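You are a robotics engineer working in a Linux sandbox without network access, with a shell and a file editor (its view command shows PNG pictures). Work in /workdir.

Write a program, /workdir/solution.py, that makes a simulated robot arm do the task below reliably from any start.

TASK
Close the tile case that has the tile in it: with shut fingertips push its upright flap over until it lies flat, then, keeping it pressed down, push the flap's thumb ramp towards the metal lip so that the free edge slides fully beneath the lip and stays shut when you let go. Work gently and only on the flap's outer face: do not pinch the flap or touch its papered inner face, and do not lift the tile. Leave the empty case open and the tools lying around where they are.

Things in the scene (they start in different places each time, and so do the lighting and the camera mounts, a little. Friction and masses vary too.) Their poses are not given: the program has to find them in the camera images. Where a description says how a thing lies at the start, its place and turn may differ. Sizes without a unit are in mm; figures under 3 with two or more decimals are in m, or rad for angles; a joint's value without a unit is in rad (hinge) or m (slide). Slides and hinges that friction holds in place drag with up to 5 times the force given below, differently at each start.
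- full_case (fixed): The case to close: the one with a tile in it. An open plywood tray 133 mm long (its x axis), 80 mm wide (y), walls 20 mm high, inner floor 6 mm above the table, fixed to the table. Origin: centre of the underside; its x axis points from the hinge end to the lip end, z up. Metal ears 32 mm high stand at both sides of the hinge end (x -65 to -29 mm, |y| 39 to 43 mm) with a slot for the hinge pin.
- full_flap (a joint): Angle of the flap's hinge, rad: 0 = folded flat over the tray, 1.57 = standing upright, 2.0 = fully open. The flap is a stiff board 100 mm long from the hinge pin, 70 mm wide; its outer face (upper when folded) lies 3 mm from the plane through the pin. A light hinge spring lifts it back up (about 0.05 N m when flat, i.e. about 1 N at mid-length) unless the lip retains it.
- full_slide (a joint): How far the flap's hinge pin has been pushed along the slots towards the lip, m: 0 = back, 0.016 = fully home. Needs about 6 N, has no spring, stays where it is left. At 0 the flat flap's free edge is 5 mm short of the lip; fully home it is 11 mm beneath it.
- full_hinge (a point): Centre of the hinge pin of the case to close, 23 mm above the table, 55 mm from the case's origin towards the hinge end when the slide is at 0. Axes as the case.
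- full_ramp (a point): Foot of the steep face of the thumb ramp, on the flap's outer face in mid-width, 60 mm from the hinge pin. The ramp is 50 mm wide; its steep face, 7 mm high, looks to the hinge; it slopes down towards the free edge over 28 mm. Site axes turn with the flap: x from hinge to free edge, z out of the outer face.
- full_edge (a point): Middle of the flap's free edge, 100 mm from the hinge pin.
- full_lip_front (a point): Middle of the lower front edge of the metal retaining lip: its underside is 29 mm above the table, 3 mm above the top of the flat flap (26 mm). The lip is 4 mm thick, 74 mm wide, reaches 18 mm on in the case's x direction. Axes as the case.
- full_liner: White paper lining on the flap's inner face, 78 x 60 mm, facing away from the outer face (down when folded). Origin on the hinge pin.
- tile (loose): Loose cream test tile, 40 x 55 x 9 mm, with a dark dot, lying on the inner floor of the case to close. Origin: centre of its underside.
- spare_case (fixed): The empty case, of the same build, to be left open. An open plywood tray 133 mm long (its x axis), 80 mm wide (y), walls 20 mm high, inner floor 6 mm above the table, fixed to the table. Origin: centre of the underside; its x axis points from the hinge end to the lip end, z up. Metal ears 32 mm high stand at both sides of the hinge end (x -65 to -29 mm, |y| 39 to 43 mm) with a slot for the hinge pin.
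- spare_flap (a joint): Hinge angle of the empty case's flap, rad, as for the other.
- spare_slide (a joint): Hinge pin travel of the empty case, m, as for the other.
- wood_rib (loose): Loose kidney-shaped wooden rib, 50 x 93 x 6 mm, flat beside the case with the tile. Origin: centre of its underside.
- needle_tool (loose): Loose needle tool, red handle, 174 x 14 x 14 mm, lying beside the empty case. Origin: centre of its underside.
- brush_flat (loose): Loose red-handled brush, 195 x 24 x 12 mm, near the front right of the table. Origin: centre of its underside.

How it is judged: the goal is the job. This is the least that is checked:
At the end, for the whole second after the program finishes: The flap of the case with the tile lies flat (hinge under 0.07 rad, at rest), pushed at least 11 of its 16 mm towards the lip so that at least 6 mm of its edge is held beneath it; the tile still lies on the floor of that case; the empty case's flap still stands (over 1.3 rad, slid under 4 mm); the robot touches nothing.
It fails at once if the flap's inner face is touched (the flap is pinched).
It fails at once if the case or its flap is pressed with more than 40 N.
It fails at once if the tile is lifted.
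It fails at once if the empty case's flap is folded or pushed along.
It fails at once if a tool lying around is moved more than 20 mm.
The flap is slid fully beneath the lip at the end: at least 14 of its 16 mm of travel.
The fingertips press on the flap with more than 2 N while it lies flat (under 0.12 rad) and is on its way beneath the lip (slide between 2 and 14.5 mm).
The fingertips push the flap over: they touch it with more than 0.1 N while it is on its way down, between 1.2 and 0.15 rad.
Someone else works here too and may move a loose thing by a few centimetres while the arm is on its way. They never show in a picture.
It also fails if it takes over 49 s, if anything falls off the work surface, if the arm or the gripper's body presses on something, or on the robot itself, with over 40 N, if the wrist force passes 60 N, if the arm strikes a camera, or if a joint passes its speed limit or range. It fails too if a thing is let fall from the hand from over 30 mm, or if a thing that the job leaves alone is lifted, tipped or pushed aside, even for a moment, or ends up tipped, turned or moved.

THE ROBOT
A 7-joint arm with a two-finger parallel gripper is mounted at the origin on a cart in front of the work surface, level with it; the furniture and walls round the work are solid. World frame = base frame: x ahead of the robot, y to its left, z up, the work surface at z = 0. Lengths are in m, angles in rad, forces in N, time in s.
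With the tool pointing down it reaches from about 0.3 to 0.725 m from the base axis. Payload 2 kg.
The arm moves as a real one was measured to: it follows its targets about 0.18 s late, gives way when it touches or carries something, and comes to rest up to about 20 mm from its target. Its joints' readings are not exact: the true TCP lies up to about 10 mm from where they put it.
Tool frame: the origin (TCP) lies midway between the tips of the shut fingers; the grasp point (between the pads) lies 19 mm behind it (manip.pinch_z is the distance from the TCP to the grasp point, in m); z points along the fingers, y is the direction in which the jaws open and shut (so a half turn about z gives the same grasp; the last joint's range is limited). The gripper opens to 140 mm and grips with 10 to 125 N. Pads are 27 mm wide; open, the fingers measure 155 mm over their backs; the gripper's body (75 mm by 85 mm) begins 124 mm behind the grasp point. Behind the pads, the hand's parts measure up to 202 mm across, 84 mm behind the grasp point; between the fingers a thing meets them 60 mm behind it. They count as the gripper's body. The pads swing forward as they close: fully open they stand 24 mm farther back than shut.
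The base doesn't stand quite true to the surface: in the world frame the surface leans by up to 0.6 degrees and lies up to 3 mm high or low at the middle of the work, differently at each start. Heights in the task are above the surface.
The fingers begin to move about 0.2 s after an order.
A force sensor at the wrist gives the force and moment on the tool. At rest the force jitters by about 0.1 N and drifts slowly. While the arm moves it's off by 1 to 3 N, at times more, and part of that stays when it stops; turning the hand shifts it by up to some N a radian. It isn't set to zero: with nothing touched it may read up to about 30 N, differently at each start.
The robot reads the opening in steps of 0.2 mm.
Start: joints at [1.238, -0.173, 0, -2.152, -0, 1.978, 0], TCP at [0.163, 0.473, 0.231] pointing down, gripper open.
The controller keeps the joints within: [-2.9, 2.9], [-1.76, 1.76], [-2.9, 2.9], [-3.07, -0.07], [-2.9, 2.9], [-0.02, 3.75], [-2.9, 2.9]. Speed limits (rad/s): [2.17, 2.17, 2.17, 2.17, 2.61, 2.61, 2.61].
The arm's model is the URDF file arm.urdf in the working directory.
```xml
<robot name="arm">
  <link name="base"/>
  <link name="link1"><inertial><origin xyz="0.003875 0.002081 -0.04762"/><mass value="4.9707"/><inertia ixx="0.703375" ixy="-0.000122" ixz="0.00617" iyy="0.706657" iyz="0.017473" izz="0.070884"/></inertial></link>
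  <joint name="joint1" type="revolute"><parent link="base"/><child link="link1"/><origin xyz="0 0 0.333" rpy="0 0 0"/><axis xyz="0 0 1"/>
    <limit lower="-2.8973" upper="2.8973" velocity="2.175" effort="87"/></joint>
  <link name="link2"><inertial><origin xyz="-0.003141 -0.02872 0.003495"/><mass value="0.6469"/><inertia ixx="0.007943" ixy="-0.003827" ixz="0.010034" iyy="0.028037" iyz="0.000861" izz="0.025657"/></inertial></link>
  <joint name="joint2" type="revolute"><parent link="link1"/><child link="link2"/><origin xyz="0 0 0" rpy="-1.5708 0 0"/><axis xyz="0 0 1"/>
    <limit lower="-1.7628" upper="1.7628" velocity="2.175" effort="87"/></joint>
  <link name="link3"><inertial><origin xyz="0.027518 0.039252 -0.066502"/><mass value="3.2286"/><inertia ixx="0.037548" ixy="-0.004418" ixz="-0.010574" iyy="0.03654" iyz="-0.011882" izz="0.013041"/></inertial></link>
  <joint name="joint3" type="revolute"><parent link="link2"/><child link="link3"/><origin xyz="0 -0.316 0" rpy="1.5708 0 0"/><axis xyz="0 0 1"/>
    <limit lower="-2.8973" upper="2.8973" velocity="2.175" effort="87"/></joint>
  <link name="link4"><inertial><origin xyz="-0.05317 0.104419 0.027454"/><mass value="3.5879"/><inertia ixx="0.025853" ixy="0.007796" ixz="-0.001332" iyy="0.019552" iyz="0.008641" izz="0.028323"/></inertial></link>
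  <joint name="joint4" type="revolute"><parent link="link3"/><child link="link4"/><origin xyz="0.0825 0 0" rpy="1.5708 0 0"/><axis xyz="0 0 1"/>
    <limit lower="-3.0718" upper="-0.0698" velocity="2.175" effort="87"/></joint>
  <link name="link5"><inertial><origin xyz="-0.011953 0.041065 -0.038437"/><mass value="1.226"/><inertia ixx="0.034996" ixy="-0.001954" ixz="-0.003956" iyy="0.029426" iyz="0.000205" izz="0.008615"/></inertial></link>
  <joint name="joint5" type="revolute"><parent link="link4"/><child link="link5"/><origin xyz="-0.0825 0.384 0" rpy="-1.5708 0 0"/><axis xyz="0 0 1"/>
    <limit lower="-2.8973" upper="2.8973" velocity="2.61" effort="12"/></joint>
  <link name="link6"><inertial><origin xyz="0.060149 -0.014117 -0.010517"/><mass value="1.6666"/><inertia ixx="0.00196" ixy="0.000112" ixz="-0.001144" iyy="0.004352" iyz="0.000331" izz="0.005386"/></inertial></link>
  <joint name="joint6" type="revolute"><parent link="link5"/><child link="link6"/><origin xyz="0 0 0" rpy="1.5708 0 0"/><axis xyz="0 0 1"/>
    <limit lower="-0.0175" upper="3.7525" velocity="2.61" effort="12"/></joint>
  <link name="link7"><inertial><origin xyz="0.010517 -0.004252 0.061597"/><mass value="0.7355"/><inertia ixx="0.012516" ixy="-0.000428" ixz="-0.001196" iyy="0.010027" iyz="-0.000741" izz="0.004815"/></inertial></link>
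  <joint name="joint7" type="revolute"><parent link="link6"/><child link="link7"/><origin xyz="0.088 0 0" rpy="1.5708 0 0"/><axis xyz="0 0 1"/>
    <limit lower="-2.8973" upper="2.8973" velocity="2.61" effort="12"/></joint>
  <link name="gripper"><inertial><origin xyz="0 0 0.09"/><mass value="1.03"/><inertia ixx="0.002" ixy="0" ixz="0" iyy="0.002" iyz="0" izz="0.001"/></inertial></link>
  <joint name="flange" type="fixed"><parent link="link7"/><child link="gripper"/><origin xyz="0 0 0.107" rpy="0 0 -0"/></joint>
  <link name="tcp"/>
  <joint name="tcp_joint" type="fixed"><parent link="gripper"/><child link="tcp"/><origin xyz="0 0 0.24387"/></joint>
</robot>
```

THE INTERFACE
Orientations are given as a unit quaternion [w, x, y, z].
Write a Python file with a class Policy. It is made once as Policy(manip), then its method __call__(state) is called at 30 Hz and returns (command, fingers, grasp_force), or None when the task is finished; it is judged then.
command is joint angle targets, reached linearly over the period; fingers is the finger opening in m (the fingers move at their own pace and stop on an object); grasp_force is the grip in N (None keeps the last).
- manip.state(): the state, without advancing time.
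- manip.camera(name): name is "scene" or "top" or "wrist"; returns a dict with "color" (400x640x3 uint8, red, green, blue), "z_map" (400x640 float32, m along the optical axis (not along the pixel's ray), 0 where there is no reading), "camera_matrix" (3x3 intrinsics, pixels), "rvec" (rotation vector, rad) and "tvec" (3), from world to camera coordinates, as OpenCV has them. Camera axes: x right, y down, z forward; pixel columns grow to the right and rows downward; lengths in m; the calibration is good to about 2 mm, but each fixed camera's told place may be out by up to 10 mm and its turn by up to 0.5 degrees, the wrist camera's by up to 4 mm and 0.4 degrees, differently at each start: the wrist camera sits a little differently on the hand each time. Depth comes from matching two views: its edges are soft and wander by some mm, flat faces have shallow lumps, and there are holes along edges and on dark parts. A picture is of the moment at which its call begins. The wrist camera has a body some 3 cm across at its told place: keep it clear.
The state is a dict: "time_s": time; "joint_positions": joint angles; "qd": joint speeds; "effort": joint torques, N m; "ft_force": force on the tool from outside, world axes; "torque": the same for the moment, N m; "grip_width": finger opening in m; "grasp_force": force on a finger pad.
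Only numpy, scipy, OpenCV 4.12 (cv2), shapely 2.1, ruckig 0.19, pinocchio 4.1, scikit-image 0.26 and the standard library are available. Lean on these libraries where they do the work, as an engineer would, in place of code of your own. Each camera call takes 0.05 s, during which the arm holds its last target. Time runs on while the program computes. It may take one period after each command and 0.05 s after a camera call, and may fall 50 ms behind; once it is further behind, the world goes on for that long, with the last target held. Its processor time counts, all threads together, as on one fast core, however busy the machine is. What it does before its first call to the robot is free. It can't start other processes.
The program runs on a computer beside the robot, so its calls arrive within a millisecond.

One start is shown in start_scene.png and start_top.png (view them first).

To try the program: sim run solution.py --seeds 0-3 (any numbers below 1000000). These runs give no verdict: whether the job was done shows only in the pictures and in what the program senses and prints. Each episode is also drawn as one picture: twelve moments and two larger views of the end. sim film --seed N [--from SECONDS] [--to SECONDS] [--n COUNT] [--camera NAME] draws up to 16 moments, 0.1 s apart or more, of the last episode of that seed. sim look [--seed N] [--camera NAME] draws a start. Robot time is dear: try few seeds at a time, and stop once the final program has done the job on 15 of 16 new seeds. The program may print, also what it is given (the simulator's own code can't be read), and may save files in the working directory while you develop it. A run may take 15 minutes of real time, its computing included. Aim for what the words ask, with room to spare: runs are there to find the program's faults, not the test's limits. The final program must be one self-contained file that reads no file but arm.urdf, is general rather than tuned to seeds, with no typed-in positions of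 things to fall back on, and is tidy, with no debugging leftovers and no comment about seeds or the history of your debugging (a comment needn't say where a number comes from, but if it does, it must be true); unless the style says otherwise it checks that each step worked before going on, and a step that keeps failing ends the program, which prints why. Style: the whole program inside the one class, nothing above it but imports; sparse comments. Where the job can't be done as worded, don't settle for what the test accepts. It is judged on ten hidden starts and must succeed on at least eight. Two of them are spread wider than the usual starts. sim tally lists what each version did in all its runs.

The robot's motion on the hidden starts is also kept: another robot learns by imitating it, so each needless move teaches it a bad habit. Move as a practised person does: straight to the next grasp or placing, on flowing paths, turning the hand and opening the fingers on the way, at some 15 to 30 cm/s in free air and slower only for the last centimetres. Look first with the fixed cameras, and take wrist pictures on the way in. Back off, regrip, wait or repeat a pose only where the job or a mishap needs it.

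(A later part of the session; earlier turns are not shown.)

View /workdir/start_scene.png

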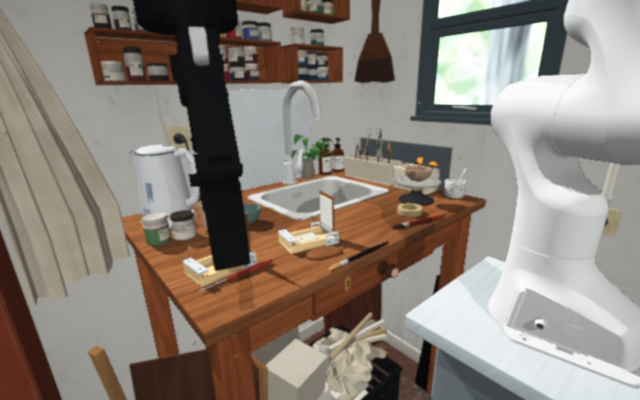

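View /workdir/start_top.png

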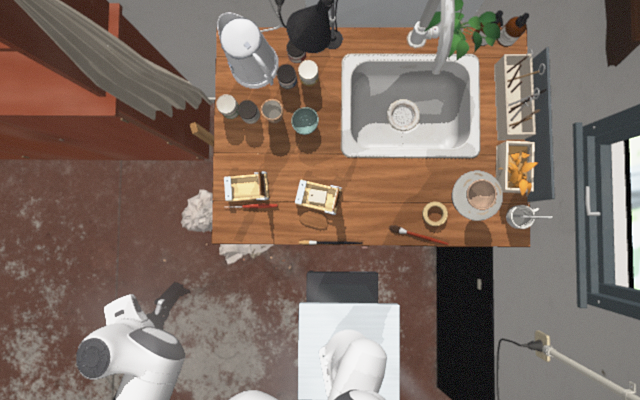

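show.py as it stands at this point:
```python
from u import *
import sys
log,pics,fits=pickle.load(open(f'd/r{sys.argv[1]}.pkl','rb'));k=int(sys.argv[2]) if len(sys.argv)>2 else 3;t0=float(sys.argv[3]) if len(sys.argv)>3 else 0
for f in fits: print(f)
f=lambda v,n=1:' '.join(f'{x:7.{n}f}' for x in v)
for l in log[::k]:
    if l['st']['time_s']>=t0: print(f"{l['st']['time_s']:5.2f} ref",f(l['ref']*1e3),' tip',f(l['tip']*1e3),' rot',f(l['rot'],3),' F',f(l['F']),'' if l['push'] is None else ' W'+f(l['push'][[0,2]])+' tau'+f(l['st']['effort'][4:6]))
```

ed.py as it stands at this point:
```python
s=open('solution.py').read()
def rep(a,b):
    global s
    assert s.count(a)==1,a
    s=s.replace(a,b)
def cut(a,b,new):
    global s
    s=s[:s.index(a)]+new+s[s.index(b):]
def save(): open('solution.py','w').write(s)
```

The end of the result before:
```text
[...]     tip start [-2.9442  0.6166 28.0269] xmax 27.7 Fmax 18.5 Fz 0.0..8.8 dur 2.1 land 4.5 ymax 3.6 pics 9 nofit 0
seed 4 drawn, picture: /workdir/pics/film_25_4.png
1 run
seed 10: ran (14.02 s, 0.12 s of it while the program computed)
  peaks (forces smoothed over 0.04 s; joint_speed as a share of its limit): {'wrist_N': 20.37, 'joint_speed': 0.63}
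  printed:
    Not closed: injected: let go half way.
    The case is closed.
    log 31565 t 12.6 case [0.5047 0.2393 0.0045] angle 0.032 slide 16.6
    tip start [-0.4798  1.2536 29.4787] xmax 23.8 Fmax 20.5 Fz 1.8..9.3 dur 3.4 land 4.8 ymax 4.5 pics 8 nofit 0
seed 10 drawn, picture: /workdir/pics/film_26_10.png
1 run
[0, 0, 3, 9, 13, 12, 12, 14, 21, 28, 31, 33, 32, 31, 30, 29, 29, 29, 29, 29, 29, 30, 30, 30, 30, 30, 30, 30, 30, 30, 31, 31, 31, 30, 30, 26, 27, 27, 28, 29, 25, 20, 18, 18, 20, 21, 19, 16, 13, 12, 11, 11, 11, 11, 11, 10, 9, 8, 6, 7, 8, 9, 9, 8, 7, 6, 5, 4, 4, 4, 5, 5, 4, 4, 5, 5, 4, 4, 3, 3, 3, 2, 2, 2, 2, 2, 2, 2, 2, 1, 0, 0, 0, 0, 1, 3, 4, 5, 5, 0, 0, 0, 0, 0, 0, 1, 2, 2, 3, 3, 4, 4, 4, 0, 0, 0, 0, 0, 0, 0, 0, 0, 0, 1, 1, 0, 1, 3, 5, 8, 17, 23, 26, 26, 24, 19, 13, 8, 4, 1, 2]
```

```bash
cd /workdir; python3 show.py 110230 4 5.2 | head -52; cat solution.py
```

View /workdir/pics/film_25_4.png

```text
(0.0, array([ 0.5047, -0.1125, -0.0086,  0.0063,  0.0029,  1.37  ,  1.7097,  0.    ]), 0.07595483199999986)
(0.0, array([ 0.4707,  0.2529, -0.0089,  0.0057,  0.004 ,  1.1896,  1.8361,  0.    ]), 0.06400750799999999)
(1.3833, array([ 0.4872,  0.2471,  0.0078, -0.021 , -0.0026,  1.2519,  1.8097,  0.    ]), 0.06798633599999993)
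(1.8333, array([ 0.4856,  0.2401,  0.0033, -0.0191,  0.0096,  1.2428,  1.7999,  0.    ]), 0.06799212900000007)
(2.3167, array([ 0.4829,  0.239 , -0.0002, -0.0157,  0.0147,  1.2336,  1.801 ,  0.    ]), 0.05998938500000017)
(6.1, array([ 0.4859,  0.2442,  0.0032, -0.0214, -0.002 ,  1.248 ,  1.3229, -0.0034]), 0.11600471200000007)
(6.7, array([ 0.4863,  0.2423,  0.0033, -0.0218, -0.0011,  1.2441,  1.2767, -0.0034]), 0.067847628)
(7.35, array([ 0.4856,  0.241 ,  0.0029, -0.0211,  0.0037,  1.2166,  1.2335, -0.0034]), 0.07197303899999996)
(13.2, array([ 0.4869,  0.2453,  0.0031, -0.0217, -0.0027,  1.2367,  0.0329,  0.0162]), 0.06389944099999934)
 5.27 ref     2.0     0.0    47.0  tip     1.5     0.4    34.1  rot  -0.000   0.028   0.003  F     0.3     0.8    -1.7 
 5.40 ref     2.0     0.0    70.7  tip     5.0    -0.6    46.1  rot  -0.003   0.027   0.007  F     1.1     1.5    -2.5 
 5.53 ref     2.0     0.0    99.3  tip    -3.7     0.2    66.2  rot   0.008   0.048   0.001  F    -4.3    -0.5    -7.5 
 5.67 ref     2.0     0.0   123.0  tip    -1.3    -3.0    96.6  rot   0.002   0.041  -0.004  F     1.3     0.2    -1.4 
 5.80 ref     2.0     0.0   136.3  tip     6.1    -3.8   127.5  rot  -0.008   0.029   0.000  F     1.7     0.6     0.6 
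 5.93 ref     2.0     0.0   139.9  tip     8.1    -2.7   143.2  rot  -0.012   0.025   0.003  F     1.5     1.4     0.0 
 6.07 ref     2.0     0.0   140.0  tip     7.3    -1.8   145.0  rot  -0.011   0.026   0.004  F     1.7     0.7    -1.6 
 6.37 ref     0.9     0.0   142.1  tip     5.2    -0.6   142.4  rot  -0.007   0.033  -0.000  F    -0.5     0.2     0.5 
 6.50 ref    -4.1     0.0   151.1  tip     4.2     0.5   142.5  rot  -0.001   0.033  -0.009  F     0.3     0.4    -0.6 
 6.63 ref   -15.3     0.0   168.5  tip    -1.8     0.3   150.2  rot   0.003   0.024  -0.011  F     1.0     0.2    -1.1 
 6.82 ref   -29.8     0.0   183.2  tip   -21.6    -2.1   176.8  rot   0.004  -0.025  -0.008  F    -0.1     0.1    -0.3 
 6.95 ref   -43.3     0.0   185.3  tip   -38.9    -0.9   190.1  rot   0.001  -0.055  -0.007  F    -1.0    -0.2     2.1 
 7.08 ref   -57.7     0.0   174.4  tip   -49.8     3.0   187.1  rot   0.004  -0.074  -0.004  F    -0.3     0.3     1.2 
 7.22 ref   -71.5     0.0   153.3  tip   -60.7     4.3   169.7  rot   0.006  -0.101  -0.001  F    -0.2     0.1     0.7 
 7.35 ref   -79.0     0.0   131.2  tip   -75.5     3.3   144.1  rot   0.005  -0.119   0.003  F    -2.3    -0.5    -0.3 
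 7.53 ref   -80.2     0.0   111.4  tip   -82.4     1.6   116.6  rot   0.005  -0.116   0.009  F    -1.2     0.2    -0.8 
 7.67 ref   -76.4     0.0    95.0  tip   -79.8     0.1   104.2  rot   0.003  -0.118   0.011  F    -0.5     0.3    -0.3 
 7.80 ref   -68.3     0.0    83.3  tip   -74.5    -1.1    93.1  rot  -0.001  -0.119   0.007  F    -1.0    -0.5    -0.3 
 7.93 ref   -58.2     0.0    76.4  tip   -66.1    -0.7    83.4  rot  -0.003  -0.120   0.004  F    -0.2     0.3    -0.7 
 8.07 ref   -48.0     0.0    72.3  tip   -55.6     0.4    77.1  rot  -0.003  -0.120   0.002  F    -0.8     0.2    -0.6 
 8.20 ref   -38.6     0.0    68.8  tip   -44.7     0.6    73.2  rot  -0.003  -0.101   0.000  F    -1.7    -0.1    -0.4 
 8.33 ref   -30.5     0.0    64.4  tip   -35.2     0.6    69.5  rot  -0.003  -0.056  -0.003  F    -0.2     0.5     0.6 
 8.47 ref   -24.0     0.0    59.2  tip   -27.0     0.6    64.7  rot  -0.002  -0.012  -0.004  F    -0.2     1.1     1.5 
 8.60 ref   -19.1     0.0    53.7  tip   -20.1     0.5    58.9  rot  -0.001   0.019  -0.003  F    -0.1     1.0     1.2 
 8.73 ref   -15.3     0.0    48.9  tip   -15.3     0.5    52.8  rot   0.001   0.030  -0.001  F     0.5     0.4     1.6 
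 8.87 ref   -11.8     0.0    45.0  tip   -13.0     0.3    48.0  rot   0.003   0.032   0.002  F     0.0     0.0     0.0 
 9.00 ref    -8.8     0.0    41.8  tip   -10.8     0.6    44.6  rot   0.003   0.032   0.003  F     0.0     0.0     0.0 
 9.13 ref    -6.4     0.0    39.0  tip    -9.3     0.7    41.3  rot   0.004   0.032   0.003  F     0.0     0.0     0.0 
 9.27 ref    -4.5     0.0    36.4  tip    -8.1     0.8    38.2  rot   0.004   0.033   0.003  F     0.0     0.0     0.0 
 9.40 ref    -2.9     0.0    34.0  tip    -7.2     0.9    35.2  rot   0.004   0.033   0.002  F     0.0     0.0     0.0 
 9.53 ref    -1.7     0.0    31.6  tip    -6.5     1.0    32.5  rot   0.005   0.034   0.001  F    -0.6    -0.2     0.1 
 9.67 ref    -0.7     0.0    29.4  tip    -5.2     0.9    30.2  rot   0.005   0.033   0.001  F    -0.3    -0.4     0.2 
 9.80 ref    -0.0     0.0    27.3  tip    -3.2     0.8    28.4  rot   0.003   0.031   0.002  F    -0.6    -0.3     0.2 
 9.93 ref     0.2     0.0    26.8  tip    -2.9     0.6    28.1  rot   0.003   0.031   0.001  F    -3.2     1.4     4.4  W    4.6    -3.8 tau    0.3     3.7
10.07 ref     1.1     0.0    26.8  tip    -2.0     0.9    28.3  rot   0.002   0.030   0.003  F    -3.3    -0.5     2.3  W    6.1    -4.5 tau    0.9     3.9
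10.20 ref     7.6     0.0    26.8  tip     4.5     0.8    28.2  rot  -0.006   0.021   0.008  F    -1.5    -0.8     2.1  W    5.7    -6.7 tau    1.0     3.6
10.33 ref    10.4     0.0    26.8  tip     7.3     1.1    27.8  rot  -0.006   0.020   0.006  F    -6.2     0.2     6.2  W    6.5    -7.0 tau    0.9     3.4
10.47 ref    10.7     0.0    26.8  tip     7.6     0.9    27.9  rot  -0.006   0.021   0.004  F    -7.7     1.0     7.0  W    8.2    -6.4 tau    0.9     3.5
10.60 ref    15.2     0.0    26.8  tip    12.1     0.8    27.9  rot  -0.007   0.020   0.003  F    -6.5    -1.0     4.4  W    8.5    -6.8 tau    1.1     3.8
10.73 ref    17.0     0.0    26.8  tip    13.9     0.6    27.9  rot  -0.005   0.023   0.001  F    -9.3     0.3     6.2  W    9.6    -6.3 tau    1.1     3.9
10.87 ref    19.7     0.0    26.8  tip    16.6     0.5    27.8  rot  -0.004   0.024   0.001  F    -9.3     0.9     6.3  W   10.5    -6.1 tau    1.3     4.1
11.00 ref    24.2     0.0    26.8  tip    21.1     0.7    27.9  rot  -0.005   0.024   0.001  F    -8.9     0.5     5.7  W   10.8    -6.0 tau    1.4     4.1
11.13 ref    29.2     0.0    26.8  tip    26.1     0.8    28.0  rot  -0.005   0.024   0.002  F    -9.0     0.7     5.3  W   10.9    -5.9 tau    1.4     3.9
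from collections import deque

import cv2
import numpy as np
import pinocchio as pin
from scipy.interpolate import BSpline
from scipy.optimize import least_squares


class Policy:
    """Folds the flap of the case holding the tile and slides it beneath the lip.

    Motion is planned in the case's frame, for the front edge of the shut fingertips.
    """

    class Failed(Exception):
        pass

    DT = 1 / 30

    # The case. Boxes are centre and half size, mirrored in y.
    HINGE = np.array([-0.055, 0.0, 0.023])
    FACE, FLAP, RAMP, TRAVEL, LIP_X = 0.003, 0.100, 0.060, 0.016, 0.059
    TRAY_BOXES = np.array([[1.5, 0, 3, 66.5, 40, 3], [1.5, 37.5, 10, 66.5, 2.5, 10],
                           [-62.5, 0, 10, 2.5, 40, 10], [65.5, 0, 14, 2.5, 37, 14],
                           [59, 0, 31, 9, 37, 2], [-47, 41, 16, 18, 2, 16]]) / 1000
    FLAP_BOXES = np.array([[48.5, 0, 0.5, 51.5, 35, 2.5], [64.5, 0, 6, 4.5, 25, 3],
                           [74, 0, 4.5, 5, 25, 2]]) / 1000
    TILE_LEVEL, HINGE_GAP, SEATED = 0.0105, 0.0077, 0.0145

    # The hand, and where and how hard it pushes.
    PAD = 0.0135
    GRIP = 60.0
    TOUCH_RADIUS = 0.050
    PRESS_TILT = -0.03
    PRESS, MAX_PUSH, BUMP = 5.0, 36.0, 20.0

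    # The arm's impedance and friction, estimated from recorded motion.
    K_JOINT = np.diag([40.0, 30, 50, 25, 35, 25, 10])
    D_JOINT = np.diag([4.0, 6, 5, 5, 3, 2, 1])
    K_FLANGE = np.diag([400.0] * 3 + [15.0] * 3)
    D_FLANGE = np.diag([37.0] * 3 + [2.0] * 3)
    FRICTION = np.array([0.5, 0.8, 0.5, 0.7, 0.6, 0.6, 0.35])
    DELAY_TICKS = 3

    def __init__(self, manip):
        self.manip = manip
        self.model = pin.buildModelFromUrdf("arm.urdf")
        self.data = self.model.createData()
        self.tcp_id = self.model.getFrameId("tcp")
        self.flange_id = self.model.getFrameId("gripper")
        self.q_min = self.model.lowerPositionLimit + 0.08
        self.q_max = self.model.upperPositionLimit - 0.08
        self.tip_offset = pin.SE3(np.eye(3), np.array([self.PAD, 0.0, 0.0]))
        self.forces = deque(maxlen=2)
        self.trim = np.zeros(7)
        self.steps = self.job()

    def __call__(self, state):
        self.state = state
        self.forces.append(np.array(state["ft_force"]))
        try:
            return next(self.steps), 0.0, self.GRIP
        except StopIteration:
            print("The case is closed.")
        except self.Failed as reason:
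            print(f"Stopped: {reason}.")
        return None

    # ---- the job ----

    def job(self):
        self.q_ref = np.array(self.state["joint_positions"])
        self.past = deque([self.q_ref] * self.DELAY_TICKS, maxlen=self.DELAY_TICKS)
        self.find_case()
        self.frame = self.easing = self.case
        self.ref = self.frame.actInv(self.tip_pose(self.q_ref))
        for _ in range(3):
            trouble = None
            try:
                yield from self.fold() if self.angle > 0.2 else self.land()
                yield from self.push_home()
            except self.Failed as reason:
                trouble = str(reason)
            yield from self.lift()
            trouble = self.inspect(trouble)
            if trouble is None:
                return
            print(f"Not closed: {trouble}.")
            if self.angle > 0.2 and self.slide > 0.005:
                raise self.Failed("the open flap has slid too far forward to clear the lip")
            if self.state["time_s"] > 33:
                break
        raise self.Failed(trouble)

    def fold(self):
        """Swing in behind the flap and push it over, in one stroke."""
        angle, radius = self.angle, self.TOUCH_RADIUS
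        start, turn = self.ref.translation.copy(), self.ref.rotation.copy()
        over = self.on_flap(angle, self.FLAP) + [-0.015, 0, 0.07]
        lead_in = over + (start - over) * min(0.5, 0.12 / np.linalg.norm(start - over))
        lead_in[2] = max(lead_in[2], over[2])
        # Over the last of the arc the fingertips glide out along the flap, up to the ramp.
        arc = [self.on_flap(a, np.interp(a, [0, 0.45], [self.RAMP, radius])) for a in np.linspace(angle - 0.1, 0.03, 9)]
        points, along = self.curve([start, lead_in, over, self.on_flap(angle, 0.1, 0.05),
                                    self.on_flap(angle, radius + 0.003, 0.03), *arc,
                                    self.on_flap(0, self.RAMP + 0.002, -0.015)])
        above, touch, low = (along[np.linalg.norm(points - p, axis=1).argmin()]
                             for p in (over, arc[0], self.on_flap(0.45, radius)))
        speed = np.interp(along, [above - 0.05, touch - 0.02, low - 0.015, low + 0.012, low + 0.025],
                          [0.30, 0.09, 0.06, 0.025, 0.016])
        tilt = np.clip(angle - np.pi / 2 + 0.18, 0.12, 0.5)
        swing = pin.log3(self.hand(tilt) @ turn.T)

        def rotation(s):
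            if s < touch - 0.02:
                return pin.exp3(self.ease(s / (above + 0.04)) * swing) @ turn
            return self.hand(tilt + (self.PRESS_TILT - tilt) * self.ease((s - touch + 0.015) / (low - touch + 0.01)))

        looks = [s for s in (above + 0.06, above - 0.03, above - 0.14) if s > 0]
        sightings = 0
        self.tare()
        for s, point in self.timed(points, along, speed):
            if looks and s > looks[-1]:
                looks.pop()
                sightings += self.refine()
                if not looks and not sightings:
                    raise self.Failed("the wrist camera cannot make out the case")
            if s < low:
                self.check_bump()
            elif self.pressing():
                return
            yield self.servo(pin.SE3(rotation(s), point))
        yield from self.await_press()

    def land(self):
        """Come down behind the ramp of a flap that already lies flat."""
        spot = self.on_flap(0, self.TOUCH_RADIUS)
        points, along = self.curve([self.ref.translation, spot + [0, 0, 0.05],
                                    spot + [0, 0, 0.02], spot - [0, 0, 0.015]])
        speed = np.interp(points[:, 2] - spot[2], [0.01, 0.05], [0.018, 0.2])
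        self.tare()
        for _, point in self.timed(points, along, speed):
            if self.pressing():
                return
            yield self.servo(pin.SE3(self.ref.rotation, point))
        yield from self.await_press()

    def await_press(self):
        for _ in range(15):
            yield self.servo(self.ref)
            if self.pressing():
                return
        raise self.Failed("the flap was not felt to lie flat")

    def pressing(self):
        """Whether the descent has ended on the flat flap; zeroes the force while still clear of it."""
        self.check_bump()
        height, sinking = self.tip()[2] - self.on_flap(0, 0)[2], self.tip_velocity()[2] < -0.008
        if height > 0.009:
            if sinking:
                self.tare()
            return False
        return self.force()[2] > 3.0 and not sinking

    def push_home(self):
        """Keep the flap pressed down and push its ramp until the hinge pin meets its stop."""
        home = self.HINGE[0] + self.RAMP + self.TRAVEL
        point, rotation = self.ref.translation.copy(), self.ref.rotation.copy()
        offset = point[0] - self.tip()[0]
        lead, down, side, drag, next_look = self.tip()[0] + 0.01, 3.5, 0.0, 0.0, 0
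        recent = deque(maxlen=7)
        trouble = "the flap did not reach its stop"
        for tick in range(int(9 / self.DT)):
            x, force = self.tip()[0], self.force()
            push = -force[0]
            recent.append((x, push))
            if len(recent) < recent.maxlen or x - recent[0][0] > 0.0007:
                drag = np.median([f for _, f in recent])
            elif push > min(max(drag, 3) + 4, self.MAX_PUSH - 2) and tick >= next_look:
                # A stall is either the slide's friction or its stop: the camera tells which.
                next_look = tick + 20
                slide = self.slide_seen(self.wrist_points(step=1)[0])
                if slide is not None and slide > self.SEATED:
                    trouble = None
                    break
            if x > home + 0.024:
                trouble = "the fingertips slipped over the ramp"
                break
            lead += self.DT * np.interp(push, [12, 26, self.MAX_PUSH - 1.5, self.MAX_PUSH + 1],
                                        [0.04, 0.018, 0.012, -0.012])
            shortfall = np.interp(push, [15, 28], [self.PRESS, 3.0]) - force[2]
            down += self.DT * (4.0 if shortfall > 0 else 1.5) * shortfall
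            side += self.DT * 1.5 * force[1]
            point[0] = x + offset
            wrench = np.array([330 * (lead - x), side, -down])
            yield self.servo(pin.SE3(rotation, point), wrench)
        for share in np.linspace(1, 0, 10)[1:]:
            yield self.servo(self.ref, wrench + (1 - self.ease(share)) * force)
        self.trim += self.joint_torque(wrench + force)
        if trouble:
            raise self.Failed(trouble)

    def lift(self):
        start = self.ref.translation.copy()
        top = np.array([*start[:2], max(start[2] + 0.03, 0.14)])
        points, along = self.curve(np.linspace(start, top, 4))
        for _, point in self.timed(points, along, np.full(len(along), 0.22)):
            yield self.servo(pin.SE3(self.ref.rotation, point))
        for _ in range(3):
            yield self.servo(self.ref)

    def inspect(self, trouble):
        """Look at the released flap; returns what is wrong, or None."""
        points, case = self.wrist_points(step=1)
        x, y, z = points.T
        standing = points[(abs(x + 0.045) < 0.06) & (abs(y) < 0.03) & (z > 0.06) & (z < 0.13)] - self.HINGE
        if len(standing) > 400:
            fit = self.fit(points, case, np.median(np.arctan2(standing[:, 2], standing[:, 0])), 0.0, free_slide=True)
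        else:
            slide = self.slide_seen(points)
            fit = None if slide is None else self.fit(points, case, 0.0, slide)
        if fit is None:
            raise self.Failed(trouble or "the wrist camera cannot confirm that the case is closed")
        self.case, self.angle, self.slide = fit
        if self.angle > 0.07:
            return trouble or "the flap sprang back up"
        if self.slide < self.SEATED - (0 if trouble else 0.001):
            return trouble or "the flap is not fully beneath the lip"
        return None

    # ---- seeing ----

    def find_case(self):
        for _ in range(3):
            cases = sorted(self.cases_from_above(), key=lambda c: -c[0])
            levels = [c[0] for c in cases]
            if cases and (levels[0] > self.TILE_LEVEL or len(cases) > 1 and levels[0] > levels[1] + 0.003):
                _, self.case, self.angle, self.slide = cases[0]
                return
        raise self.Failed("no open case with a tile in it was seen")

    def cases_from_above(self):
        """Yields floor level, pose, flap angle and slide of each lip that has a flap opposite it."""
        cloud, valid = self.cloud(self.manip.camera("top"))
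        valid &= (cloud[..., 0] > 0.25) & (np.hypot(cloud[..., 0], cloud[..., 1]) < 0.85)
        table = self.surface(cloud[valid], pin.SE3.Identity())
        cloud = self.into(table, cloud)
        points, height = cloud[valid], cloud[..., 2]
        tall = cv2.dilate((valid & (height > 0.05)).astype(np.uint8), np.ones((3, 3))) > 0
        count, labels, stats, _ = cv2.connectedComponentsWithStats((valid & (height > 0.024) & ~tall).astype(np.uint8))
        for label in range(1, count):
            if not 40 < stats[label, cv2.CC_STAT_AREA] < 400:
                continue
            lip = cloud[labels == label][:, :2]
            spread, axes = np.linalg.eigh(np.cov(lip.T))
            width, length = np.sqrt(12 * np.abs(spread))
            if not (0.009 < width < 0.032 and 0.05 < length < 0.1):
                continue
            for ahead in (axes[:, 0], -axes[:, 0]):
                guess = self.planar(*(lip.mean(0) - self.LIP_X * ahead), np.arctan2(ahead[1], ahead[0]))
                near = self.into(guess, points[np.abs(points[:, :2] - guess.translation[:2]).max(1) < 0.14])
                x, y, z = near.T
                flap = near[(abs(x + 0.07) < 0.05) & (abs(y) < 0.045) & (z > 0.06) & (z < 0.135)] - self.HINGE
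                if len(flap) < 10 or not self.like_a_tray(near):
                    continue
                fit = self.fit(near, table * guess, np.median(np.arctan2(flap[:, 2], flap[:, 0])), 0.0)
                if fit is None:
                    continue
                x, y, z = self.into(table.actInv(fit[0]), points).T
                floor = z[(abs(x - 0.003) < 0.037) & (abs(y) < 0.022) & (z < 0.025)]
                if len(floor) > 60:
                    yield np.percentile(floor, 75), *fit

    def like_a_tray(self, points):
        x, y, z = points.T
        lip = z[(abs(x - self.LIP_X) < 0.006) & (abs(y) < 0.028)]
        floor = z[(abs(x - 0.005) < 0.033) & (abs(y) < 0.022)]
        beside = z[(abs(x) < 0.06) & (abs(abs(y) - 0.06) < 0.01)]
        return all(len(part) > 10 and low < np.median(part) < high
                   for part, low, high in ((lip, 0.025, 0.04), (floor, 0.0, 0.02), (beside, -0.008, 0.01)))

    def refine(self):
        fit = self.fit(*self.wrist_points(), self.angle, self.slide)
        if fit is not None:
            self.case, self.angle, _ = fit
        return fit is not None

    def slide_seen(self, points):
        """Slide of the flat flap, from how far its hinge stands ahead of the tray's rear edge."""
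        x, _, z = points[(abs(points[:, 1]) < 0.02) & (abs(points[:, 0] + 0.045) < 0.045) & (points[:, 2] < 0.032)].T
        wall, flap = np.sort(x[z > 0.014]), np.sort(x[z > 0.0235])
        return flap[30] - wall[30] - self.HINGE_GAP if len(flap) > 200 else None

    def wrist_points(self, step=2):
        """Points around the case without the hand, and the levelled case frame they are given in."""
        tcp = self.tip_pose(self.manip.state()["joint_positions"]) * self.tip_offset.inverse()
        cloud, valid = self.cloud(self.manip.camera("wrist"), step)
        points = cloud[valid]
        x, y, z = self.into(tcp, points).T
        # The pads' rear face shows how far the camera sits from its told place.
        pads = (abs(x + self.PAD) < 0.007) & (abs(y) < 0.01) & (z > -0.035) & (z < -0.008)
        shift = np.median(x[pads]) + self.PAD if pads.sum() > 15 else 0.0
        points = points[(z > -0.005) | (abs(x) > 0.035)] - shift * tcp.rotation[:, 0]
        points = points[np.linalg.norm(points[:, :2] - self.case.translation[:2], axis=1) < 0.17]
        case = self.surface(points, self.case)
        return self.into(case, points), case

    def fit(self, points, case, angle, slide, free_slide=False):
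        """Fit the case's model to points given in the frame `case`; None if it does not match."""
        def gaps(v, cloud):
            local = self.into(self.planar(*v[:3]), cloud)
            local[:, 1] = abs(local[:, 1])
            hinge = self.HINGE + [v[4] if free_slide else slide, 0, 0]
            flap = (local - hinge) @ pin.rpy.rpyToMatrix(0, -v[3], 0)
            return np.minimum(self.box_distance(local, self.TRAY_BOXES), self.box_distance(flap, self.FLAP_BOXES))

        v = np.array([0, 0, 0, angle, slide][:4 + free_slide], float)
        for margin, scale in ((0.025, 0.004), (0.008, 0.001)):
            x, y, z = self.into(self.planar(*v[:3]), points).T
            rear = min(-0.065, self.HINGE[0] + self.FLAP * np.cos(v[3]))
            cloud = points[(x > rear - margin) & (x < 0.068 + margin) & (abs(y) < 0.04 + margin)
                           & (z > 0.0175) & (z < 0.135)]
            if len(cloud) < 100:
                return None
            cloud = cloud[::1 + len(cloud) // 600]
            result = least_squares(gaps, v, args=(cloud,), loss="cauchy", f_scale=scale,
                                   x_scale=[0.01, 0.01, 0.15, 0.15, 0.01][:len(v)], max_nfev=12, ftol=1e-3)
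            v = result.x
        if np.median(abs(result.fun)) > 0.003 or np.hypot(*v[:2]) > 0.05 or abs(v[2]) > 0.25:
            return None
        return case * self.planar(*v[:3]), v[3], v[4] if free_slide else slide

    def surface(self, points, frame):
        """`frame` set down on the work surface as the points show it."""
        local = self.into(frame, points)
        local = local[abs(local[:, 2]) < 0.035]
        if len(local) < 300:
            return frame
        local = local[::1 + len(local) // 2000]
        basis = np.c_[local[:, :2], np.ones(len(local))]
        plane = np.array([0, 0, np.median(local[:, 2])])
        for tolerance in (0.012, 0.006, 0.004, 0.003):
            inside = abs(basis @ plane - local[:, 2]) < tolerance
            plane = np.linalg.lstsq(basis[inside], local[inside, 2], rcond=None)[0]
        return frame * pin.SE3(pin.exp3(np.array([plane[1], -plane[0], 0])), np.array([0, 0, plane[2]]))

    @staticmethod
    def cloud(picture, step=1):
        k, depth = np.asarray(picture["camera_matrix"]), picture["z_map"][::step, ::step]
        row, col = np.indices(depth.shape) * step
        rays = np.stack([(col - k[0, 2]) / k[0, 0], (row - k[1, 2]) / k[1, 1], np.ones(depth.shape)], -1)
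        rotation = cv2.Rodrigues(np.asarray(picture["rvec"], float))[0]
        return (rays * depth[..., None] - np.ravel(picture["tvec"])) @ rotation, depth > 0

    @staticmethod
    def box_distance(points, boxes):
        d = abs(points.T[:, None, :] - boxes.T[:3, :, None]) - boxes.T[3:, :, None]
        return (np.sqrt((np.maximum(d, 0) ** 2).sum(0)) + np.minimum(d.max(0), 0)).min(0)

    # ---- geometry and paths ----

    @staticmethod
    def into(frame, points):
        return (points - frame.translation) @ frame.rotation

    @staticmethod
    def planar(x, y, yaw):
        return pin.SE3(pin.rpy.rpyToMatrix(0, 0, yaw), np.array([x, y, 0.0]))

    @staticmethod
    def hand(tilt):
        """Hand pointing down, jaws across the case, leaning back over the hinge by `tilt`."""
        return pin.rpy.rpyToMatrix(np.pi, -tilt, 0)

    @staticmethod
    def ease(u):
        u = np.clip(u, 0, 1)
        return u * u * (3 - 2 * u)

    def on_flap(self, angle, radius, clearance=0.0):
        offset = pin.rpy.rpyToMatrix(0, -angle, 0) @ [radius, 0, self.FACE + clearance]
        return self.HINGE + [self.slide, 0, 0] + offset

    @staticmethod
    def curve(controls):
        knots = np.r_[[0] * 3, np.linspace(0, 1, len(controls) - 2), [1] * 3]
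        points = BSpline(knots, np.array(controls), 3)(np.linspace(0, 1, 600))
        return points, np.r_[0, np.cumsum(np.linalg.norm(np.diff(points, axis=0), axis=1))]

    def timed(self, points, along, speed, acceleration=0.6):
        """Yields distance and point on the curve, tick by tick."""
        bend = np.linalg.norm(np.gradient(np.gradient(points, along, axis=0), along, axis=0), axis=1)
        square = np.minimum(speed ** 2, acceleration / (bend + 1e-6))
        square[[0, -1]] = 0
        gain = 2 * acceleration * along
        square = np.minimum(np.minimum.accumulate(square - gain) + gain,
                            np.minimum.accumulate((square + gain)[::-1])[::-1] - gain)
        speed = np.sqrt(np.maximum(square, 0))
        times = np.r_[0, np.cumsum(2 * np.diff(along) / (speed[1:] + speed[:-1]))]
        ticks = np.interp(np.arange(-4 * self.DT, times[-1] + 5 * self.DT, self.DT), times, along)
        for s in np.convolve(ticks, np.ones(5) / 5, "valid")[1:]:
            yield s, np.array([np.interp(s, along, c) for c in points.T])

    # ---- the arm ----

    def tip_pose(self, q):
        pin.framesForwardKinematics(self.model, self.data, np.asarray(q))
        return self.data.oMf[self.tcp_id] * self.tip_offset

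    def jacobian(self, q, frame_id):
        return pin.computeFrameJacobian(self.model, self.data, np.asarray(q), frame_id, pin.LOCAL_WORLD_ALIGNED)

    def tip(self):
        return self.frame.actInv(self.tip_pose(self.state["joint_positions"])).translation.copy()

    def tip_velocity(self):
        jacobian = self.jacobian(self.state["joint_positions"], self.tcp_id)
        return self.frame.rotation.T @ jacobian[:3] @ self.state["qd"]

    def joint_torque(self, push):
        return self.jacobian(self.state["joint_positions"], self.tcp_id)[:3].T @ self.frame.rotation @ push

    def tare(self):
        self.bias = np.mean(self.forces, axis=0)

    def force(self):
        return self.frame.rotation.T @ (np.mean(self.forces, axis=0) - self.bias)

    def check_bump(self):
        if np.linalg.norm(self.force()) > self.BUMP:
            raise self.Failed("the hand met something unexpected")

    def solve_ik(self, pose):
        """Joint 3 is held, so that the elbow stays in the arm's plane."""
        q, goal, moving = self.q_ref.copy(), pose * self.tip_offset.inverse(), [0, 1, 3, 4, 5, 6]
        for _ in range(3):
            now = self.tip_pose(q) * self.tip_offset.inverse()
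            error = np.r_[goal.translation - now.translation, pin.log3(goal.rotation @ now.rotation.T)]
            jacobian = self.jacobian(q, self.tcp_id)[:, moving]
            q[moving] += jacobian.T @ np.linalg.solve(jacobian @ jacobian.T + 1e-4 * np.eye(6), error)
        return np.clip(q, self.q_min, self.q_max)

    def servo(self, ref, push=None):
        """Joint targets that follow `ref`; with `push`, that force takes over from position."""
        self.easing = pin.SE3.Interpolate(self.easing, self.case, 0.2)
        self.frame = pin.SE3.Interpolate(self.frame, self.easing, 0.2)
        q = np.array(self.state["joint_positions"])
        step = self.solve_ik(self.frame * ref) - self.q_ref
        self.q_ref = self.q_ref + step / max(1, abs(step).max() / (1.6 * self.DT))
        velocity = (self.q_ref - self.past[-1]) / self.DT
        acceleration = (velocity - (self.past[-2] - self.past[-3]) / self.DT) / (2 * self.DT)
        error = self.past[0] - q
        self.past.append(self.q_ref)
        self.ref = ref

        flange, tcp = self.jacobian(q, self.flange_id), self.jacobian(q, self.tcp_id)
        stiffness = self.K_JOINT + flange.T @ self.K_FLANGE @ flange
        if push is None:
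            damping = self.D_JOINT + flange.T @ self.D_FLANGE @ flange
            inertia = pin.crba(self.model, self.data, q)
            torque = inertia @ acceleration + damping @ velocity + self.FRICTION * np.tanh(velocity / 0.02)
        else:
            torque = self.joint_torque(push)
            error = error - np.linalg.pinv(tcp)[:, :3] @ tcp[:3] @ error
        self.trim += self.DT * 2.5 * np.clip(stiffness @ error, -1.5, 1.5)
        self.trim = np.clip(self.trim, -6, 6)
        return np.clip(self.q_ref + np.linalg.solve(stiffness, torque + self.trim), self.q_min, self.q_max)
```

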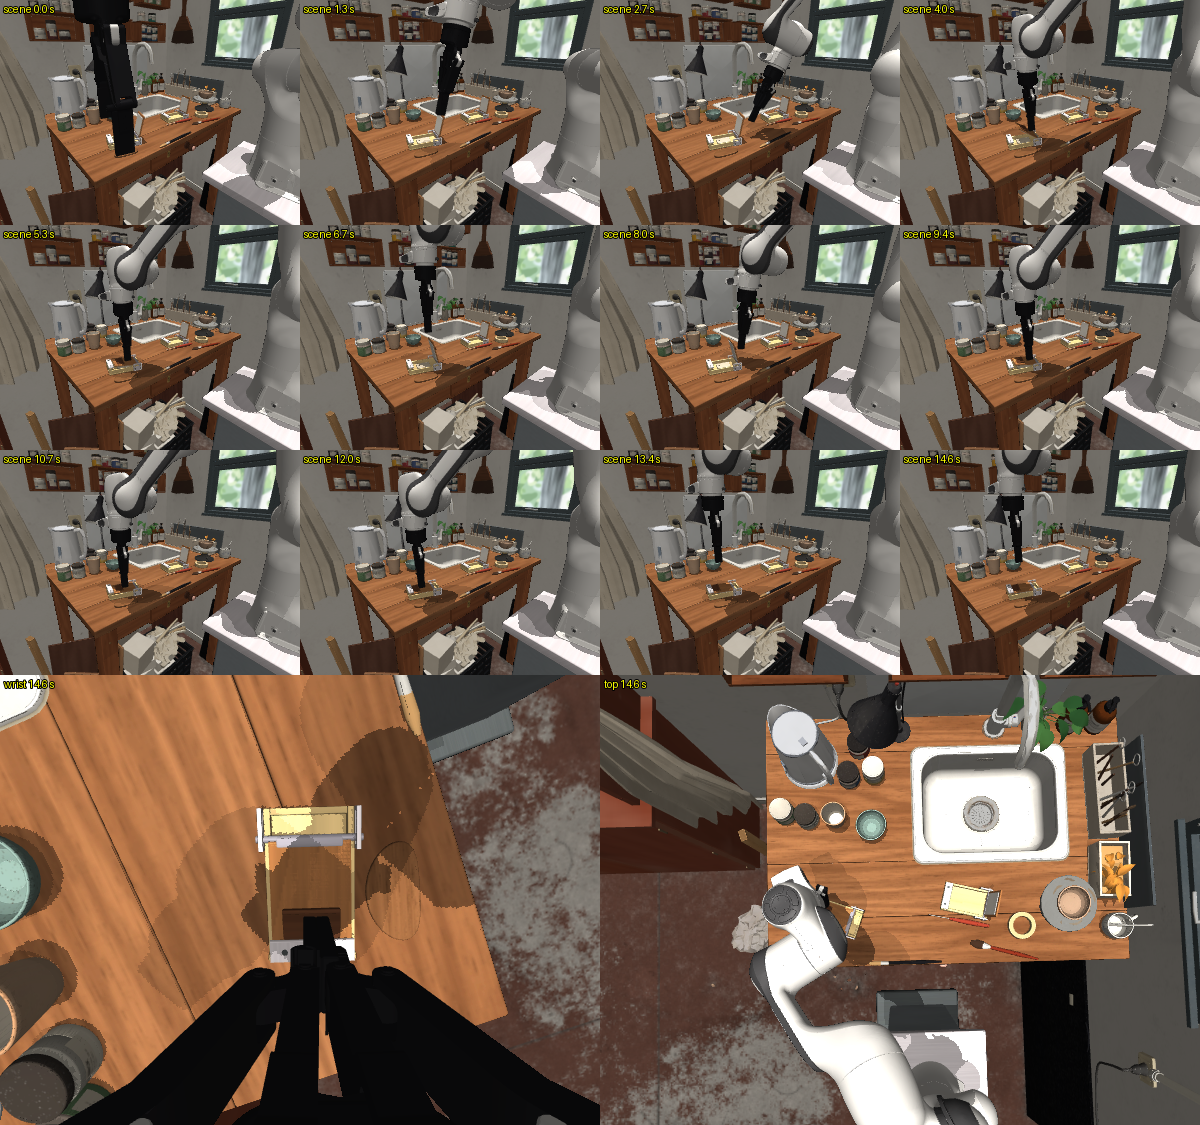

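```bash
cd /workdir; python3 - <<'E'
from ed import *
rep("    TILE_LEVEL, HINGE_GAP, SEATED = 0.0105, 0.0077, 0.0145\n","""    TILE_LEVEL = 0.0105  # midway between the bare floor and the top of the tile
    HINGE_GAP = 0.0077  # tray's rear edge to the flap's rear edge, with the slide at 0
    SEATED = 0.0145
""")
rep('print("The case is closed.")','print(f"The case is closed; its flap is seen slid {1000 * self.slide:.1f} mm.")')
rep("v[4] if free_slide else slide\n\n","np.clip(v[4], 0, self.TRAVEL) if free_slide else slide\n\n")
rep("""        arc = [self.on_flap(a, np.interp(a, [0, 0.45], [self.RAMP, radius])) for a in np.linspace(angle - 0.1, 0.03, 9)]
""","""        arc = [self.on_flap(a, np.interp(a, [0, 0.45], [self.RAMP, radius]))
               for a in np.linspace(angle - 0.1, 0.03, 9)]
""")
rep("""            trouble = None
            try:
                yield from self.fold() if self.angle > 0.2 else self.land()""","""            trouble = None
            try:
                yield from (self.fold() if self.angle > 0.2 else self.land())""")
save()
E
sim run solution.py --seeds 100-107
```

```text
seed 100: ran (10.59 s, 0.33 s of it while the program computed)
  peaks (forces smoothed over 0.04 s; joint_speed as a share of its limit): {'wrist_N': 22.0, 'joint_speed': 0.64}
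  printed:
    The case is closed; its flap is seen slid 15.9 mm.
seed 101: ran (11.1 s, 0.3 s of it while the program computed)
  peaks (forces smoothed over 0.04 s; joint_speed as a share of its limit): {'wrist_N': 22.02, 'joint_speed': 0.47}
  printed:
    The case is closed; its flap is seen slid 16.8 mm.
seed 102: ran (9.62 s, 0.08 s of it while the program computed)
  peaks (forces smoothed over 0.04 s; joint_speed as a share of its limit): {'wrist_N': 21.95, 'joint_speed': 0.38}
  printed:
    The case is closed; its flap is seen slid 16.8 mm.
seed 103: ran (10.67 s, 0.27 s of it while the program computed)
  peaks (forces smoothed over 0.04 s; joint_speed as a share of its limit): {'wrist_N': 21.78, 'joint_speed': 0.52}
  printed:
    The case is closed; its flap is seen slid 16.1 mm.
seed 104: ran (9.77 s, 0.13 s of it while the program computed)
  peaks (forces smoothed over 0.04 s; joint_speed as a share of its limit): {'wrist_N': 21.76, 'joint_speed': 0.32}
  printed:
    The case is closed; its flap is seen slid 15.3 mm.
seed 105: ran (10.47 s, 0.21 s of it while the program computed)
  peaks (forces smoothed over 0.04 s; joint_speed as a share of its limit): {'wrist_N': 21.98, 'joint_speed': 0.48}
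  printed:
    The case is closed; its flap is seen slid 15.0 mm.
seed 106: ran (10.79 s, 0.06 s of it while the program computed)
  peaks (forces smoothed over 0.04 s; joint_speed as a share of its limit): {'wrist_N': 21.95, 'joint_speed': 0.45}
  printed:
    The case is closed; its flap is seen slid 15.8 mm.
seed 107: ran (10.61 s, 0.21 s of it while the program computed)
  peaks (forces smoothed over 0.04 s; joint_speed as a share of its limit): {'wrist_N': 22.07, 'joint_speed': 0.52}
  printed:
    The case is closed; its flap is seen slid 14.8 mm.
seed 100 drawn, picture: /workdir/pics/film_34_100.png
seed 101 drawn, picture: /workdir/pics/film_34_101.png
seed 102 drawn, picture: /workdir/pics/film_34_102.png
seed 103 drawn, picture: /workdir/pics/film_34_103.png
seed 104 drawn, picture: /workdir/pics/film_34_104.png
seed 105 drawn, picture: /workdir/pics/film_34_105.png
seed 106 drawn, picture: /workdir/pics/film_34_106.png
seed 107 drawn, picture: /workdir/pics/film_34_107.png
8 run
```

```bash
cd /workdir; sim run solution.py --seeds 108-115 | grep -v drawn; python3 - <<'E'
import cv2,glob,numpy as np
T=[]
for s in range(100,116):
    im=cv2.imread(glob.glob(f'pics/film_*_{s}.png')[0])
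    w=im[675+90:675+330,200:440];t=im[675+130:675+310,600+160:600+480]
    c=np.hstack([w,cv2.resize(t,(427,240))]);cv2.putText(c,str(s),(4,20),0,.7,(0,255,255),2);T.append(c)
T+=[T[0]*0]*2
cv2.imwrite('m.png',np.vstack([np.hstack(T[i:i+3]) for i in range(0,18,3)]))
E
sim tally
```

View /workdir/m.png

```text
seed 108: ran (9.9 s, 0.2 s of it while the program computed)
  peaks (forces smoothed over 0.04 s; joint_speed as a share of its limit): {'wrist_N': 21.64, 'joint_speed': 0.44}
  printed:
    The case is closed; its flap is seen slid 15.1 mm.
seed 109: ran (10.82 s, 0.12 s of it while the program computed)
  peaks (forces smoothed over 0.04 s; joint_speed as a share of its limit): {'wrist_N': 19.33, 'joint_speed': 0.42}
  printed:
    The case is closed; its flap is seen slid 15.2 mm.
seed 110: ran (10.52 s, 0.09 s of it while the program computed)
  peaks (forces smoothed over 0.04 s; joint_speed as a share of its limit): {'wrist_N': 23.26, 'joint_speed': 0.57}
  printed:
    The case is closed; its flap is seen slid 16.4 mm.
seed 111: ran (10.04 s, 0.07 s of it while the program computed)
  peaks (forces smoothed over 0.04 s; joint_speed as a share of its limit): {'wrist_N': 22.47, 'joint_speed': 0.57}
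  printed:
    The case is closed; its flap is seen slid 16.5 mm.
seed 112: ran (9.72 s, 0.09 s of it while the program computed)
  peaks (forces smoothed over 0.04 s; joint_speed as a share of its limit): {'wrist_N': 20.49, 'joint_speed': 0.39}
  printed:
    The case is closed; its flap is seen slid 15.5 mm.
seed 113: ran (9.88 s, 0.08 s of it while the program computed)
  peaks (forces smoothed over 0.04 s; joint_speed as a share of its limit): {'wrist_N': 19.31, 'joint_speed': 0.46}
  printed:
    The case is closed; its flap is seen slid 15.7 mm.
seed 114: ran (10.46 s, 0.09 s of it while the program computed)
  peaks (forces smoothed over 0.04 s; joint_speed as a share of its limit): {'wrist_N': 22.27, 'joint_speed': 0.57}
  printed:
    The case is closed; its flap is seen slid 14.9 mm.
seed 115: ran (10.53 s)
  peaks (forces smoothed over 0.04 s; joint_speed as a share of its limit): {'wrist_N': 24.07, 'joint_speed': 0.46}
  printed:
    The case is closed; its flap is seen slid 16.0 mm.
8 run
version 1, dump.py: 6 runs, on seeds 0-5; peak wrist force 0 N, highest fall 0 mm, largest shift of a thing to be left alone 0 mm
version 2, p1.py: 2 runs, on seeds 0-1; peak wrist force 3 N, highest fall 0 mm, largest shift of a thing to be left alone 0 mm
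version 3, dev.py: 1 runs, on seeds 0; peak wrist force 24 N, highest fall 0 mm, largest shift of a thing to be left alone 0 mm
version 4, dev.py: 3 runs, on seeds 1-3; peak wrist force 35 N, highest fall 0 mm, largest shift of a thing to be left alone 0 mm
version 5, dev.py: 4 runs, on seeds 4-7; peak wrist force 22 N, highest fall 0 mm, largest shift of a thing to be left alone 0 mm
version 6, dev.py: 4 runs, on seeds 8-11; peak wrist force 24 N, highest fall 0 mm, largest shift of a thing to be left alone 0 mm
version 7, dev.py: 4 runs, on seeds 9,12-14; peak wrist force 23 N, highest fall 0 mm, largest shift of a thing to be left alone 0 mm
version 8, i0.py: 1 runs, on seeds 4; peak wrist force 20 N, highest fall 0 mm, largest shift of a thing to be left alone 0 mm
version 9, i1.py: 1 runs, on seeds 10; peak wrist force 20 N, highest fall 0 mm, largest shift of a thing to be left alone 0 mm
version 10, solution.py as it stands: 16 runs, on seeds 100-115; peak wrist force 24 N, highest fall 0 mm, largest shift of a thing to be left alone 0 mm
```

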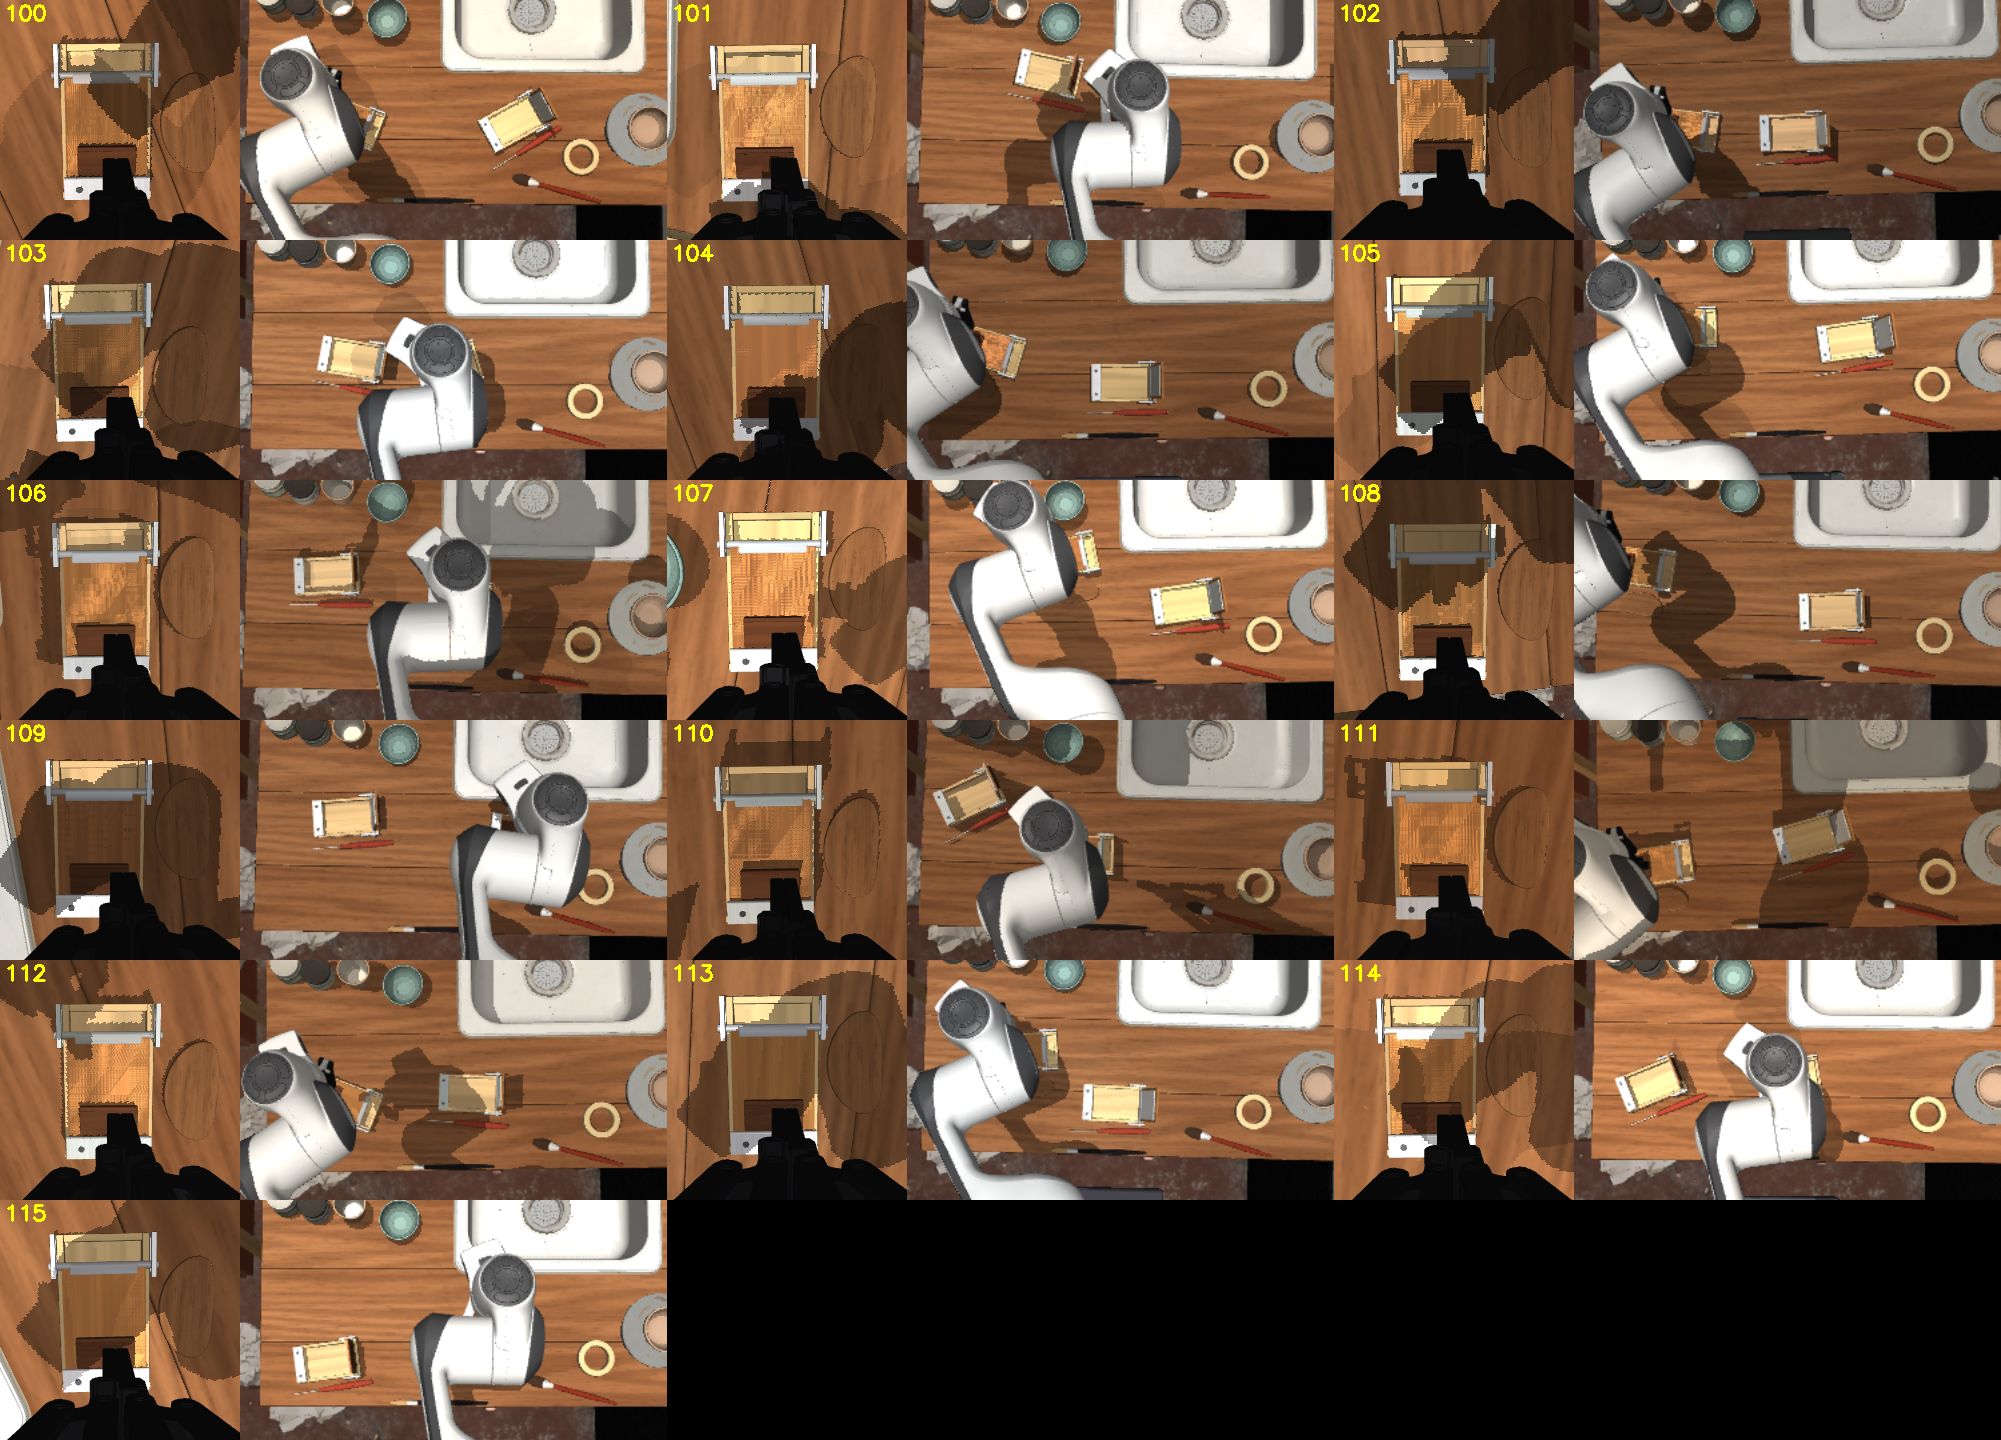

